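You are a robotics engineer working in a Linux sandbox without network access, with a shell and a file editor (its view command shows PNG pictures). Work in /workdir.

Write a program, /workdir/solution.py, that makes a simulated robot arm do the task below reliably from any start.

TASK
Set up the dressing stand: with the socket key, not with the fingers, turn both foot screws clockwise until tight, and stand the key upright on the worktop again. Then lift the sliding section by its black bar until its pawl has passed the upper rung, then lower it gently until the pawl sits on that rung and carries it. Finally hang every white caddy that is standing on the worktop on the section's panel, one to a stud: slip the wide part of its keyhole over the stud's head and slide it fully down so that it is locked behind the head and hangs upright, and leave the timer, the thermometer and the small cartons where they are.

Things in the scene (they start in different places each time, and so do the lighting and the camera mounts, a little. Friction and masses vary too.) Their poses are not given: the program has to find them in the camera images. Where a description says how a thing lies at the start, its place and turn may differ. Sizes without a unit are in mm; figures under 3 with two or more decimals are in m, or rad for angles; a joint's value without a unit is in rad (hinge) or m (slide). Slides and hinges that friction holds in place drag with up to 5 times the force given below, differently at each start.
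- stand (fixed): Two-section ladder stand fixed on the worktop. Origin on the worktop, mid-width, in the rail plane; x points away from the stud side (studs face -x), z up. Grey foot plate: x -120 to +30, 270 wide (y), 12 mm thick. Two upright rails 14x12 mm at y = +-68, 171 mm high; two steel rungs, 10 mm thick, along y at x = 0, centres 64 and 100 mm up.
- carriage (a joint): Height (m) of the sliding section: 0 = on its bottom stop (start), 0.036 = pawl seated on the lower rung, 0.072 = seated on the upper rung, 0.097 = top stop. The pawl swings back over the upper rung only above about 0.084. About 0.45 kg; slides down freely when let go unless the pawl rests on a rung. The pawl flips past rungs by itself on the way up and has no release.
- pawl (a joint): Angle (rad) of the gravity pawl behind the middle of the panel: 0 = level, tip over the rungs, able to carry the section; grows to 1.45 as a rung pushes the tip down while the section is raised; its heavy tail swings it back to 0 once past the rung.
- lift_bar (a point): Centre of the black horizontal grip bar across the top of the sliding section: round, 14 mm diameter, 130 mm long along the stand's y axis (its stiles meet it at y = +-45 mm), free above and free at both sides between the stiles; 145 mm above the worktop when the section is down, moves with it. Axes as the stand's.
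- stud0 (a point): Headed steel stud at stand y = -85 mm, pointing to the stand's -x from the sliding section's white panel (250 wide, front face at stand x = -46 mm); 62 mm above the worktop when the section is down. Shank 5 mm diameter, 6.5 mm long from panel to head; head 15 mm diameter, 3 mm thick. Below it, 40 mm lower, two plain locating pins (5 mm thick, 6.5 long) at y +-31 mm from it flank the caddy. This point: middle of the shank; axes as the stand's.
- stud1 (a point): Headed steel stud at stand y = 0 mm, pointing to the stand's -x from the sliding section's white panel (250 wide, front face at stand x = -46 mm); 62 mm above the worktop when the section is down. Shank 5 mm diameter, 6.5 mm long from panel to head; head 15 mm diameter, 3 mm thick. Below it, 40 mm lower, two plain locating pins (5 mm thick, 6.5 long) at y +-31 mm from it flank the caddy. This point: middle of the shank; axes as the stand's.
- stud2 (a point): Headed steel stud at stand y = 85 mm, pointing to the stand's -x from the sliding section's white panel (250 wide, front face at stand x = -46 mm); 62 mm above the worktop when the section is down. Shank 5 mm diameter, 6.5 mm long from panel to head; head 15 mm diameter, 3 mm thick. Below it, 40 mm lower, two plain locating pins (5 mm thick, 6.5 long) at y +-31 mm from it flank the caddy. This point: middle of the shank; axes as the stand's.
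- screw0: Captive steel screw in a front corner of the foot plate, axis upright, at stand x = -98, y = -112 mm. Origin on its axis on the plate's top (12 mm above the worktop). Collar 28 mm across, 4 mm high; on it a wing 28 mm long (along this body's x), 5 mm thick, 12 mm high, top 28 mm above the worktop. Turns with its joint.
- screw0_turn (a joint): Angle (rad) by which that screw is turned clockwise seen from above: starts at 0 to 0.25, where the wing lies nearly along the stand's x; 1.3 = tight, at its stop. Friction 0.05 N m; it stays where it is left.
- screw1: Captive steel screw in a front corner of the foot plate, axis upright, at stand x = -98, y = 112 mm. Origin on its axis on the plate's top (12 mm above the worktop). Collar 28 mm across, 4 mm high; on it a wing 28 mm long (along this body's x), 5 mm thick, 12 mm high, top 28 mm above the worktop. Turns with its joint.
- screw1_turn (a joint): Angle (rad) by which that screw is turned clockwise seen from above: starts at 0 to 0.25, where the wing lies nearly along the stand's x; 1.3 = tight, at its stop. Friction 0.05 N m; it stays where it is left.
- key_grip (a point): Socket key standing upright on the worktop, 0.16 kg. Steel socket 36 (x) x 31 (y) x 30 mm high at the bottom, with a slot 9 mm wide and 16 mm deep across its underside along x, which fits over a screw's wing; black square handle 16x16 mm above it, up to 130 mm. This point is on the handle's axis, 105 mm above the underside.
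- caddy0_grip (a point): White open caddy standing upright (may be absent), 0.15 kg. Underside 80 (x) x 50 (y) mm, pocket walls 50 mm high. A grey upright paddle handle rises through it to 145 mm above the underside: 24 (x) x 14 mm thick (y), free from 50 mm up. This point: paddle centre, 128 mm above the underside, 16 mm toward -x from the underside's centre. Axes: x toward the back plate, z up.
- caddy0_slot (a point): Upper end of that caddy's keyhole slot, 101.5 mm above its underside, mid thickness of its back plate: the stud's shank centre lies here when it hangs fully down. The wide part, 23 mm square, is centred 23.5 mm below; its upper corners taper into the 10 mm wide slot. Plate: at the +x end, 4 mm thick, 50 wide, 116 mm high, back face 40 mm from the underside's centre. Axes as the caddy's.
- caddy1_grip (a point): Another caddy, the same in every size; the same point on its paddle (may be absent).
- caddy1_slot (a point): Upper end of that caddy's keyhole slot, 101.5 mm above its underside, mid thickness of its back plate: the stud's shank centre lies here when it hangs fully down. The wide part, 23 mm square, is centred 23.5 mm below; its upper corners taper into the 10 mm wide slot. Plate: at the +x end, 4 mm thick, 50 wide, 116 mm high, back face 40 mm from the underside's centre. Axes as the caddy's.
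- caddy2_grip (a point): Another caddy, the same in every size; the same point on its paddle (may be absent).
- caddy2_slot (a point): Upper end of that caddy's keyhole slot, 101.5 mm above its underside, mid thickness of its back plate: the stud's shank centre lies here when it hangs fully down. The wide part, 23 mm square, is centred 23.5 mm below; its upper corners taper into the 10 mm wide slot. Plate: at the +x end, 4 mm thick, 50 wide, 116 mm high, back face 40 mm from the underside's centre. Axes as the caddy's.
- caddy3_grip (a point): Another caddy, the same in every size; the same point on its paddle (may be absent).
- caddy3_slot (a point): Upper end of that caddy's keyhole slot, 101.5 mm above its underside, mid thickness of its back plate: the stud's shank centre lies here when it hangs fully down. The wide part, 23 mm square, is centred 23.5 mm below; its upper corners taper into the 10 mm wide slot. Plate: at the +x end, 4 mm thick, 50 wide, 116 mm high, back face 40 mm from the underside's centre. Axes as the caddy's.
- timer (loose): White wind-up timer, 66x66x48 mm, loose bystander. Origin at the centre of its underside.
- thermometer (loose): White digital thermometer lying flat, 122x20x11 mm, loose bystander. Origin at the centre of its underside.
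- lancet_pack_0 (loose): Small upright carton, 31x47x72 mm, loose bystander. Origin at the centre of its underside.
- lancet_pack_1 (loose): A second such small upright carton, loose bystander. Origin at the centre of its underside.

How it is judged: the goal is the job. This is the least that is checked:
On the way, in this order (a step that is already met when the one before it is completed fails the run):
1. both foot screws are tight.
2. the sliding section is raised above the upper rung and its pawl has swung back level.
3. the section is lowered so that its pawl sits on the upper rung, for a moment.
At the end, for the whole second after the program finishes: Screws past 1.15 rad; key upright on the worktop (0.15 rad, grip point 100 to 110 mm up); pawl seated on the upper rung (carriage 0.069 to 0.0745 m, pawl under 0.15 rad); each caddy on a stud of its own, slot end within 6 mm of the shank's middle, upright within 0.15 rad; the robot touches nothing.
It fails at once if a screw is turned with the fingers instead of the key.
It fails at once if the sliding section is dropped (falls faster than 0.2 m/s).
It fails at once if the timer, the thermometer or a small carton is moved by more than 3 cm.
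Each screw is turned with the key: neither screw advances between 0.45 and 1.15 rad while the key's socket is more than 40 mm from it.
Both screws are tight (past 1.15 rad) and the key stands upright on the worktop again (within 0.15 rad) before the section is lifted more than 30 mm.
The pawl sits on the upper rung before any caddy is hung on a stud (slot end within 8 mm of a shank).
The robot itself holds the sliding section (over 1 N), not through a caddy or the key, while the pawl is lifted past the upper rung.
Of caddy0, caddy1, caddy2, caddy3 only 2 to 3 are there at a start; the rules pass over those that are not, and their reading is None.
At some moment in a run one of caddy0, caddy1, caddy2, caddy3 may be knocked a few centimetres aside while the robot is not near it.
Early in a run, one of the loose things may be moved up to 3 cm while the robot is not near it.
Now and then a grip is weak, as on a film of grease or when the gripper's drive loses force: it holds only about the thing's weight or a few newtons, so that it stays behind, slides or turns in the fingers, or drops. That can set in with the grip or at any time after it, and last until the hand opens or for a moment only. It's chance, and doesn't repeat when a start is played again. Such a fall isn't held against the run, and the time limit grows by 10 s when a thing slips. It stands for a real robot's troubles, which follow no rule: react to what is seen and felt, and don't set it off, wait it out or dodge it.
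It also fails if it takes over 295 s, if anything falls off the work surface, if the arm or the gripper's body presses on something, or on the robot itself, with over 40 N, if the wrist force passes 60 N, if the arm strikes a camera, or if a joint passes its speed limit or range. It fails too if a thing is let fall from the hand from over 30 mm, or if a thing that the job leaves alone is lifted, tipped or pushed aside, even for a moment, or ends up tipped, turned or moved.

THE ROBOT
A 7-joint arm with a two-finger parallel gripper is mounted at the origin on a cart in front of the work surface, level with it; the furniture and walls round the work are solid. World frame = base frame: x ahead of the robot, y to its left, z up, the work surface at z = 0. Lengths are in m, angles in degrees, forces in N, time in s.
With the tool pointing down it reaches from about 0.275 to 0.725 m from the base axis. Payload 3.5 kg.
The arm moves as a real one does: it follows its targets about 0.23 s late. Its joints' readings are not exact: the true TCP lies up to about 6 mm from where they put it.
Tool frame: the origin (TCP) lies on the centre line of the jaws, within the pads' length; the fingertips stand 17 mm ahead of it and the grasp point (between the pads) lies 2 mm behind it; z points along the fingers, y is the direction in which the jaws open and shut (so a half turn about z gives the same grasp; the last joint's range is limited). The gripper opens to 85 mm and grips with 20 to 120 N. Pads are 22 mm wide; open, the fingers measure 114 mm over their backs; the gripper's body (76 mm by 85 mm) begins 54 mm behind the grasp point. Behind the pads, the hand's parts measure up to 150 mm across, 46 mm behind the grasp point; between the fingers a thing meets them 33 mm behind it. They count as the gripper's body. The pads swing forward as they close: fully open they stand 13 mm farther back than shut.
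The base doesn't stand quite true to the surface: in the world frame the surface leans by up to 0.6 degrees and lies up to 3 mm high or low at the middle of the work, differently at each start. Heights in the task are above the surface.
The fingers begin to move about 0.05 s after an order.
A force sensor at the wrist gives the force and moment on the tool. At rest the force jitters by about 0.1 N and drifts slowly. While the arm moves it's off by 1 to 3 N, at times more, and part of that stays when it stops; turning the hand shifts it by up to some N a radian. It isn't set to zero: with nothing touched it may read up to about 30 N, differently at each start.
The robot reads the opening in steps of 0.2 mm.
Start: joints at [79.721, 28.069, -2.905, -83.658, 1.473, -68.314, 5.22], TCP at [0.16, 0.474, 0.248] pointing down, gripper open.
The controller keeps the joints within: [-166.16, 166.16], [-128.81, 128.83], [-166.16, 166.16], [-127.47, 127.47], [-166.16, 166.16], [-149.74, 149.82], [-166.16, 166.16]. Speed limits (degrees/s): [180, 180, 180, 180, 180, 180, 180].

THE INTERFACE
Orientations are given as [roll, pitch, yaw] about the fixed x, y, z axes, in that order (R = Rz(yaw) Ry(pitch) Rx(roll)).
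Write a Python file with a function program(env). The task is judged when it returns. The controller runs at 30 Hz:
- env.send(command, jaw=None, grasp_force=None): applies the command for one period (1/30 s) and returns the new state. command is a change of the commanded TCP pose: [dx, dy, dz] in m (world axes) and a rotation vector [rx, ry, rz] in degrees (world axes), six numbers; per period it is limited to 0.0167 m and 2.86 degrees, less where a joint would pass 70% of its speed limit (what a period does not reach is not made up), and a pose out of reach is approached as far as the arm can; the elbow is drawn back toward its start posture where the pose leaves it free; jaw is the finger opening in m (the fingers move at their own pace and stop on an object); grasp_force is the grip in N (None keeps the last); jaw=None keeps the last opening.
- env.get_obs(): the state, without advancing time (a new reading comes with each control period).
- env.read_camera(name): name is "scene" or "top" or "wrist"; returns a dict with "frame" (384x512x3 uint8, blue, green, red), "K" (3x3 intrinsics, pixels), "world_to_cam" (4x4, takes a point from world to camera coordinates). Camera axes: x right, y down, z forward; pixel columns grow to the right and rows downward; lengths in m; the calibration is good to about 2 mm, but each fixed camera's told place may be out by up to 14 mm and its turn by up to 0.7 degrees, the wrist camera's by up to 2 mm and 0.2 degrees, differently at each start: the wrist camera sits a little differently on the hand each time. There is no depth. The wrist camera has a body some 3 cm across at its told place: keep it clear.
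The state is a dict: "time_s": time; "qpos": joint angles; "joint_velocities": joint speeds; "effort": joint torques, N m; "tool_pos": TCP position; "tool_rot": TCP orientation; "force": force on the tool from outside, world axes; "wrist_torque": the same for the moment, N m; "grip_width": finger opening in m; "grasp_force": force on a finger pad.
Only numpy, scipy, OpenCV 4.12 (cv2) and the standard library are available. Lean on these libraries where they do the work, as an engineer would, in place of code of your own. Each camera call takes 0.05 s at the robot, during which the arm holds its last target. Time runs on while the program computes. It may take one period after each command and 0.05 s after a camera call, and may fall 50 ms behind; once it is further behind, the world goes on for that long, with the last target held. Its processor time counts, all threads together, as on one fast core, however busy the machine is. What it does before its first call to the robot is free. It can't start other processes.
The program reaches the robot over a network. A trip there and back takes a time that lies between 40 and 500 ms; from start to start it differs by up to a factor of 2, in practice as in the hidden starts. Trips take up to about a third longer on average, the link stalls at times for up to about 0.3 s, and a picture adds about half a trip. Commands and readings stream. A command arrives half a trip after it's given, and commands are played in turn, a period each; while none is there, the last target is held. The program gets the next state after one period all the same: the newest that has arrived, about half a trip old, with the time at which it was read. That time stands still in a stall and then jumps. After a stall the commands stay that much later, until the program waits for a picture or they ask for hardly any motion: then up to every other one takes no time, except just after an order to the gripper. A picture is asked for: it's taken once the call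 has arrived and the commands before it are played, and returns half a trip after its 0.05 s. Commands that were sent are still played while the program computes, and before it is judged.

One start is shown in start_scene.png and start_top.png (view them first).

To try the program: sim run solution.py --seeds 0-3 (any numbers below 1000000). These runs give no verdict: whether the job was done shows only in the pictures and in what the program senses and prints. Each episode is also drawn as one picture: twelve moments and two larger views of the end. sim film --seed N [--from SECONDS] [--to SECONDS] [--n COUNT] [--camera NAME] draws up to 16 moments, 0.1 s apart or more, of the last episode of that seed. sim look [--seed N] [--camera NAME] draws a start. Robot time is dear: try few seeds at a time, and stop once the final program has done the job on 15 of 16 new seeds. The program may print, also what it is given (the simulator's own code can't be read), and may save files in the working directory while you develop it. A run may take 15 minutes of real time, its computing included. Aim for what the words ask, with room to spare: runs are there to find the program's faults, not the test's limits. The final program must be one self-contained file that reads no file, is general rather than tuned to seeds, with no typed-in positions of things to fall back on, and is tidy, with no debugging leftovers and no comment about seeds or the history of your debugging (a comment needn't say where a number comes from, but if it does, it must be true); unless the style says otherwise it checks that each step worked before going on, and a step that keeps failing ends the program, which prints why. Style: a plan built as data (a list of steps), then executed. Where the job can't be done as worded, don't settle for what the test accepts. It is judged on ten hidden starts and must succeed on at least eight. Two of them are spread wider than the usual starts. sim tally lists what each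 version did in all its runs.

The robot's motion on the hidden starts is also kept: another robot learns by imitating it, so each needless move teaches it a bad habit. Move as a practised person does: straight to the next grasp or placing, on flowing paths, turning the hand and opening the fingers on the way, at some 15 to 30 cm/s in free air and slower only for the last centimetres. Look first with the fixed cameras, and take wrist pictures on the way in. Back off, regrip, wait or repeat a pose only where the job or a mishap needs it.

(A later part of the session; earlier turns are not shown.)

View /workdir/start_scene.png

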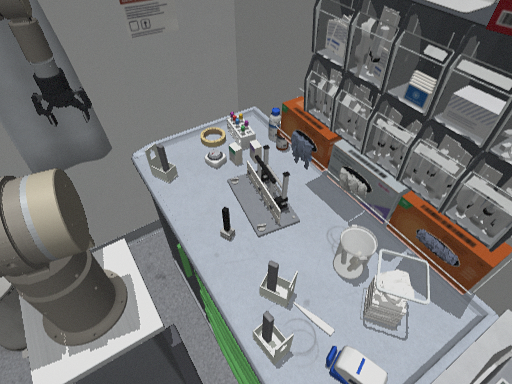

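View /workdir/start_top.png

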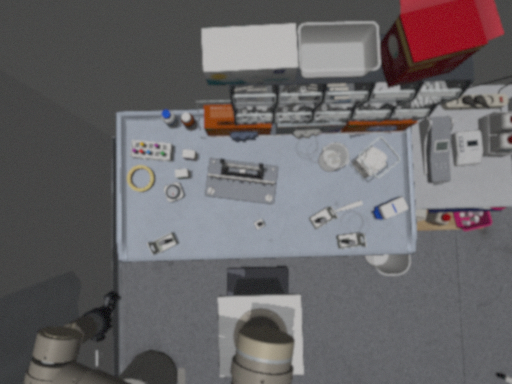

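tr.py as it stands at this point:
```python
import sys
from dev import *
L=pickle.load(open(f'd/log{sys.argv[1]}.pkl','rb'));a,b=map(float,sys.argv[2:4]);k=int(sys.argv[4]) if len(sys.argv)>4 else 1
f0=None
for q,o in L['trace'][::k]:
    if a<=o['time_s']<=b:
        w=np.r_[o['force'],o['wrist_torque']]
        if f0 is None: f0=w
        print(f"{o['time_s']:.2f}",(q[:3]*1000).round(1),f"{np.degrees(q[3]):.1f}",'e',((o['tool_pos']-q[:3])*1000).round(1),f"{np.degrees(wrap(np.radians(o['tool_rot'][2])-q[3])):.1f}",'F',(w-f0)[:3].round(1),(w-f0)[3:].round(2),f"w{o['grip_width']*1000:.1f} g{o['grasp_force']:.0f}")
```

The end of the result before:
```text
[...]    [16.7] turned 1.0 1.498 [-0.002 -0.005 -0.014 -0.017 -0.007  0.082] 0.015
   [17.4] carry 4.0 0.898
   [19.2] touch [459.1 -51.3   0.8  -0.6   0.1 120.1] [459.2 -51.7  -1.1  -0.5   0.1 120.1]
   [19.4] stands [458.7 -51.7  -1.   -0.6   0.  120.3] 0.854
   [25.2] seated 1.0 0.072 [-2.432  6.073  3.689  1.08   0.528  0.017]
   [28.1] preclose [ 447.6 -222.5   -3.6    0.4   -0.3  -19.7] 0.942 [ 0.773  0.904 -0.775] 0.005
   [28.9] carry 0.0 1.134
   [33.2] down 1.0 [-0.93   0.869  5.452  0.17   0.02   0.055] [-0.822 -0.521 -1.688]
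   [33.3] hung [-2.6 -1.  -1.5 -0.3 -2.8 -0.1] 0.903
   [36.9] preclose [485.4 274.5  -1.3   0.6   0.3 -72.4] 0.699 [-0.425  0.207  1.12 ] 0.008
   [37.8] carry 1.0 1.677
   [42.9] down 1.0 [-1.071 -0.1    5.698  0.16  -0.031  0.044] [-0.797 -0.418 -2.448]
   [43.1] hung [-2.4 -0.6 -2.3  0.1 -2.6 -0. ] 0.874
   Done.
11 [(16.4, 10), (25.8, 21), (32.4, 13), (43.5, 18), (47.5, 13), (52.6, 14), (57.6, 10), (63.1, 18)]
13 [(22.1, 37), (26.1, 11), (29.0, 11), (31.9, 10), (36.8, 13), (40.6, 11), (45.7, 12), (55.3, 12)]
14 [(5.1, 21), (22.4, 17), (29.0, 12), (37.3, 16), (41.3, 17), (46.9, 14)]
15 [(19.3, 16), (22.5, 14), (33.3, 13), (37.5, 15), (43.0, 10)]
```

```bash
cd /workdir && sed -n '5,40p' d/out14.txt | cut -c1-190; python3 tr.py 14 13.2 15.2 2;  sed -n '5,7p;20,34p' d/out13.txt | cut -c1-220; cat ov.py
```

```text
        [0.0] survey [676.  57.   0.   0.   0.   8.] [451. -42.   0.   0.   0.  45.] [ 493.3 -158.9    0.     0.     0.   -34. ] [ 426.9 -236.     0.     0.     0.   -94. ]
       1.0 s  take the key
        [3.5] stand [684.6  36.3   1.3  -0.1  -0.1   6.3] [0.86 0.86 0.86 0.86] [1.272 1.263 1.272 1.264]
        [3.5] standing [459.8 -57.3   3.   -0.2  -0.3  41.2] [0.586 0.375] guess [459.6 -62.7   1.3   0.    0.   45. ]
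        [4.6] preclose [459.3 -57.6   3.2  -0.4  -0.3  41.2] 0.776 [-0.495 -0.297  0.132] 0.005
        [5.1] closed 0.016 31.802
        [5.5] load [  -0.1    0.4 -102.5   -0.1    0.2   -0. ] [0.689 0.675] [0.852 0.841] was [   0.    0. -103.    0.    0.    0.]
       5.7 s  tighten the right screw
        [5.5] carry 0.0 0.888
        [6.8] load [  -0.1    0.3 -102.5   -0.1    0.2    0. ] [0.59  0.575 0.581 0.563] [0.741 0.741 0.743 0.715] was [  -0.1    0.4 -102.5   -0.1    0.2   -0. ]
        [6.8] stand [683.   37.1   4.2  -0.2  -0.7   6.4] [0.762 0.762 0.762 0.762] [4.167 4.169 4.168 4.163]
        [6.8] wing right 0.0 0.36 0.138 [ 0.   0.4 -0.  -0.  -0.   0.8] 0.569
        [10.8] turned 1.0 1.491 [0.556 0.561 0.549 0.566 0.569 0.636] 0.015
        [11.5] load [  -0.4   -0.8 -103.9   -0.2   -0.2    0. ] [0.609 0.594 0.597 0.587] [0.785 0.785 0.788 0.767] was [  -0.1    0.3 -102.5   -0.1    0.2    0. ]
      11.7 s  tighten the left screw
        [11.5] carry 1.0 1.256
        [13.4] load [  -0.5    0.1 -104.3   -0.3   -0.3    0. ] [0.627 0.555 0.596 0.501] [0.781 0.672 0.739 0.577] was [  -0.4   -0.8 -103.9   -0.2   -0.2    0. ]
        [13.4] stand [682.3  38.6   4.   -0.2  -0.7   6.4] [0.81  0.812] [3.969 3.976]
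        [13.4] wing left 0.0 0.33 0.138 [-0.  -0.2 -0.   0.  -0.   2.9] 0.559
        [14.8] in socket 0.029
              failed: the socket did not go over the wing
      15.1 s  tighten the left screw
        [15.1] carry 0.0 0.327
        [15.6] load [  -0.5    0.2 -104.8   -0.4   -0.5    0. ] [0.626 0.611 0.603 0.582] [0.749 0.749 0.746 0.767] was [  -0.5    0.1 -104.3   -0.3   -0.3    0. ]
        [15.6] stand [682.4  38.7   4.1  -0.1  -0.8   6.4] [0.794 0.794] [4.061 4.061]
        [15.6] wing left 0.0 0.319 0.132 [-0.   0.  -0.   0.  -0.  -0.1] 0.585
        [19.5] turned 1.0 1.486 [0.414 0.419 0.433 0.443 0.453 0.585] 0.015
        [20.3] load [  -0.6   -0.9 -105.3   -0.4   -0.6    0. ] [0.603 0.588 0.58  0.576] [0.786 0.786 0.785 0.759] was [  -0.5    0.2 -104.8   -0.4   -0.5    0. ]
      20.6 s  stand the key on the worktop
        [20.3] spot [483.6 107.1   1.3   0.7  -0.3 -73.8] [-0.19  0.09  0.  ]
        [20.3] carry 7.0 0.611
        [22.3] touch [483.5 107.2   1.4   0.8  -0.3 -73.9] [483.6 107.1   1.3   0.7  -0.3 -73.8]
        [22.4] stands [484.8 106.8   2.5   0.8  -0.2 -74.8] 0.844
      22.6 s  seat the section on the upper rung
        [24.3] stand [683.1  37.5   4.2  -0.3  -0.8   6.4] [0.794 0.794] [4.229 4.231]
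        [25.8] closed 0.013 36.911
13.21 [548.1 138.4 146.2] -0.8 e [ -7.6 -18.9   5.2] -5.9 F [0. 0. 0.] [0. 0. 0.] w15.3 g63
13.28 [548.1 138.4 146.2] -0.8 e [ -4.5 -10.8   3.9] -3.5 F [-0.3 -0.4 -0.7] [ 0.   -0.   -0.01] w15.3 g63
13.34 [548.1 138.4 146.2] -0.8 e [-2.8 -6.4  2.9] -2.1 F [-0.5 -1.4 -0.6] [-0.05  0.02 -0.02] w15.3 g63
13.41 [548.1 138.4 146.2] -0.8 e [-1.9 -4.5  2.2] -1.3 F [-0.9 -1.4 -0.7] [-0.09  0.01 -0.01] w15.3 g63
13.74 [548.2 138.4 146.2] -0.7 e [-0.5 -0.8  0.7] -0.2 F [-0.7 -2.  -0.3] [-0.13  0.03 -0.01] w15.3 g63
13.81 [551.4 138.4 145.1] 0.6 e [-3.7 -0.7  1.6] -1.5 F [-0.7 -1.7 -0.4] [-0.11  0.02 -0.03] w15.3 g63
13.88 [559.4 138.5 142.4] 4.0 e [-11.8  -0.6   4.3] -4.8 F [-0.7 -1.9 -0.3] [-0.09  0.03 -0.01] w15.3 g63
13.94 [567.8 138.7 139.6] 7.5 e [-20.1  -0.6   7. ] -8.3 F [-0.9 -1.6 -0.2] [-0.1   0.05 -0.02] w15.3 g63
14.01 [571.6 138.7 138.3] 9.1 e [-23.3  -0.5   8.2] -9.4 F [-0.8 -1.8 -0.1] [-0.15  0.06 -0.02] w15.3 g63
14.07 [571.9 138.7 138. ] 9.2 e [-20.9  -0.1   7.8] -8.2 F [-1.3 -1.2 -0. ] [-0.09  0.12 -0.03] w15.3 g63
14.14 [571.9 138.7 137.4] 9.2 e [-15.6  -0.    6.6] -6.0 F [-0.4 -2.  -0.6] [-0.12  0.02 -0.02] w15.3 g63
14.21 [571.9 138.7 136.7] 9.2 e [-10.    0.3   4.9] -4.0 F [ 0.1 -1.3 -1.1] [-0.09 -0.04 -0.03] w15.3 g63
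14.28 [571.9 138.7 136. ] 9.2 e [-6.2  0.4  3.7] -2.5 F [ 0.2 -1.  -0.6] [-0.1  -0.03 -0.04] w15.3 g63
14.34 [571.9 138.7 135.2] 9.2 e [-4.   0.2  3.3] -1.5 F [-0.4 -1.5 -0.9] [-0.11 -0.03 -0.04] w15.3 g63
14.41 [571.9 138.7 134.5] 9.2 e [-2.7 -0.1  3.4] -0.9 F [-0.3 -1.8 -0.4] [-0.13 -0.   -0.04] w15.3 g63
14.47 [571.9 138.7 133.8] 9.2 e [-1.9  0.2  3.6] -0.5 F [-0.7 -1.5 -0.3] [-0.11 -0.01 -0.03] w15.3 g63
14.54 [571.9 138.7 133. ] 9.2 e [-1.4  0.5  3.7] -0.2 F [-1.  -1.4 -0.7] [-0.05  0.   -0.04] w15.3 g63
14.61 [572.  138.7 132.2] 9.2 e [-1.1 -0.5  3.9] -0.1 F [-0.6 -1.8 -0.5] [-0.1  -0.01 -0.04] w15.3 g63
14.68 [572.  138.7 130.8] 9.2 e [-0.9 -1.1  4.7] -0.1 F [-0.7 -2.1 -0.2] [-0.13  0.01 -0.04] w15.3 g63
14.74 [572.  138.7 129.1] 9.2 e [-0.7 -1.   5.7] -0.1 F [-1.2 -2.2  3.4] [-0.21  0.22 -0.01] w15.3 g63
14.81 [572.  138.7 127.5] 9.2 e [-0.5 -0.9  6.9] -0.1 F [-2.  -2.2  6.6] [-0.25  0.48 -0.04] w15.3 g63
14.88 [572.  138.7 135. ] 9.2 e [-0.4 -0.3 -1.9] -0.1 F [-0.1 -1.7 -0.6] [-0.08 -0.05 -0.03] w15.3 g63
14.94 [571.9 138.7 139.2] 9.2 e [-0.5 -0.1 -7.6] -0.1 F [-0.8 -1.6 -0. ] [-0.1   0.02 -0.04] w15.3 g63
15.01 [571.8 138.7 145.3] 9.2 e [ -0.7  -0.2 -15. ] -0.0 F [-0.8 -1.9 -0.4] [-0.1   0.01 -0.04] w15.3 g63
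15.07 [571.8 138.7 146.7] 9.2 e [ -0.6  -0.1 -16. ] -0.1 F [-0.4 -1.9 -0.9] [-0.1   0.01 -0.03] w15.3 g63
15.14 [570.5 138.5 146.8] 9.2 e [  0.7   0.  -14.1] -0.1 F [ 0.2 -1.8 -0.7] [-0.12 -0.01 -0.03] w15.3 g63
        [0.0] survey [684.  58.   0.   0.   0.   0.] [503. -30.   0.   0.   0.  60.] [490.5 137.4   0.    0.    0.  -66. ] [390.8 266.2   0.    0.    0.  -80. ] [ 381.9 -314.3    0.     0.     0.     6. ]
       0.7 s  take the key
        [3.3] stand [683.9  50.2   3.7   0.2  -0.1  -0.4] [0.74  0.841 0.796 0.797] [3.036 3.673 3.619 3.614]
        [11.5] carry 20.0 2.171
        [14.3] load [   0.3   -0.  -101.7   -0.4    0.4    0. ] [0.61  0.598 0.594 0.598] [0.789 0.797 0.771 0.798] was [   0.4   -0.1 -102.2   -0.3    0.2    0. ]
        [14.3] stand [682.5  50.6   3.8   0.1  -0.3  -0.3] [0.871 0.877] [3.757 3.756]
        [14.3] wing left 0.08 0.36 0.153 [-0.1  0.1  0.   0.  -0.  -7.1] 0.724
        [18.0] turned 1.0 1.479 [1.246 1.278 1.297 1.326 1.358 1.385] 0.015
        [18.7] load [   0.5   -0.1 -101.7   -0.4    0.3    0.1] [0.56  0.545 0.545 0.491] [0.729 0.729 0.728 0.569] was [   0.3   -0.  -101.7   -0.4    0.4    0. ]
      18.9 s  stand the key on the worktop
        [18.7] spot [432.2  -8.    2.3   0.3   0.  -80. ] [-0.25 -0.06 -0.  ]
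        [18.7] carry 20.0 2.165
        [21.8] touch [432.9  -8.7   5.7   0.4  -0.  -80.1] [432.2  -8.    2.3   0.3   0.  -80. ]
        [22.1] stands [432.7  -7.7   3.4   0.2   0.  -80. ] 0.847
      22.4 s  seat the section on the upper rung
        [24.4] stand [682.3  49.5   3.3   0.   -0.1  -0.3] [0.835 0.835] [3.282 3.282]
        [25.9] closed 0.013 37.292
        [27.2] section 0.087 0.418 0.092
import sys
from dev import *
L=pickle.load(open(f'd/log{sys.argv[1]}.pkl','rb'));ids=list(map(int,sys.argv[2:]))
S=dict(key=KEY[1], caddy=CADDY[1], wing=WING, pads=PADS, s0=STAND[0][1], s36=STAND[36][1], s72=STAND[72][1])
print([(i,p[0],round(p[3]['time_s'],1)) for i,p in enumerate(L['pics'])])
ims=[];z=2 if 0<len(ids)<=4 else 1
for i in ids or range(3,len(L['pics'])):
    n,c,k,o=L['pics'][i];v=View(c);items={}
    for j,name,cam,T0,(T,q),clear in L['fits']:
        if j==i and name in S: v.camera=cam; items.setdefault(name,[]).append((S[name],T))
    im=draw(v,c['frame'],[x for l in items.values() for x in l] if z==2 else [],z)
    cv2.putText(im,f"{i} {o['time_s']:.1f}",(5,20),0,.6,(0,255,255),2);ims.append(im)
tile(ims[:20],2 if z==2 else 4)
```

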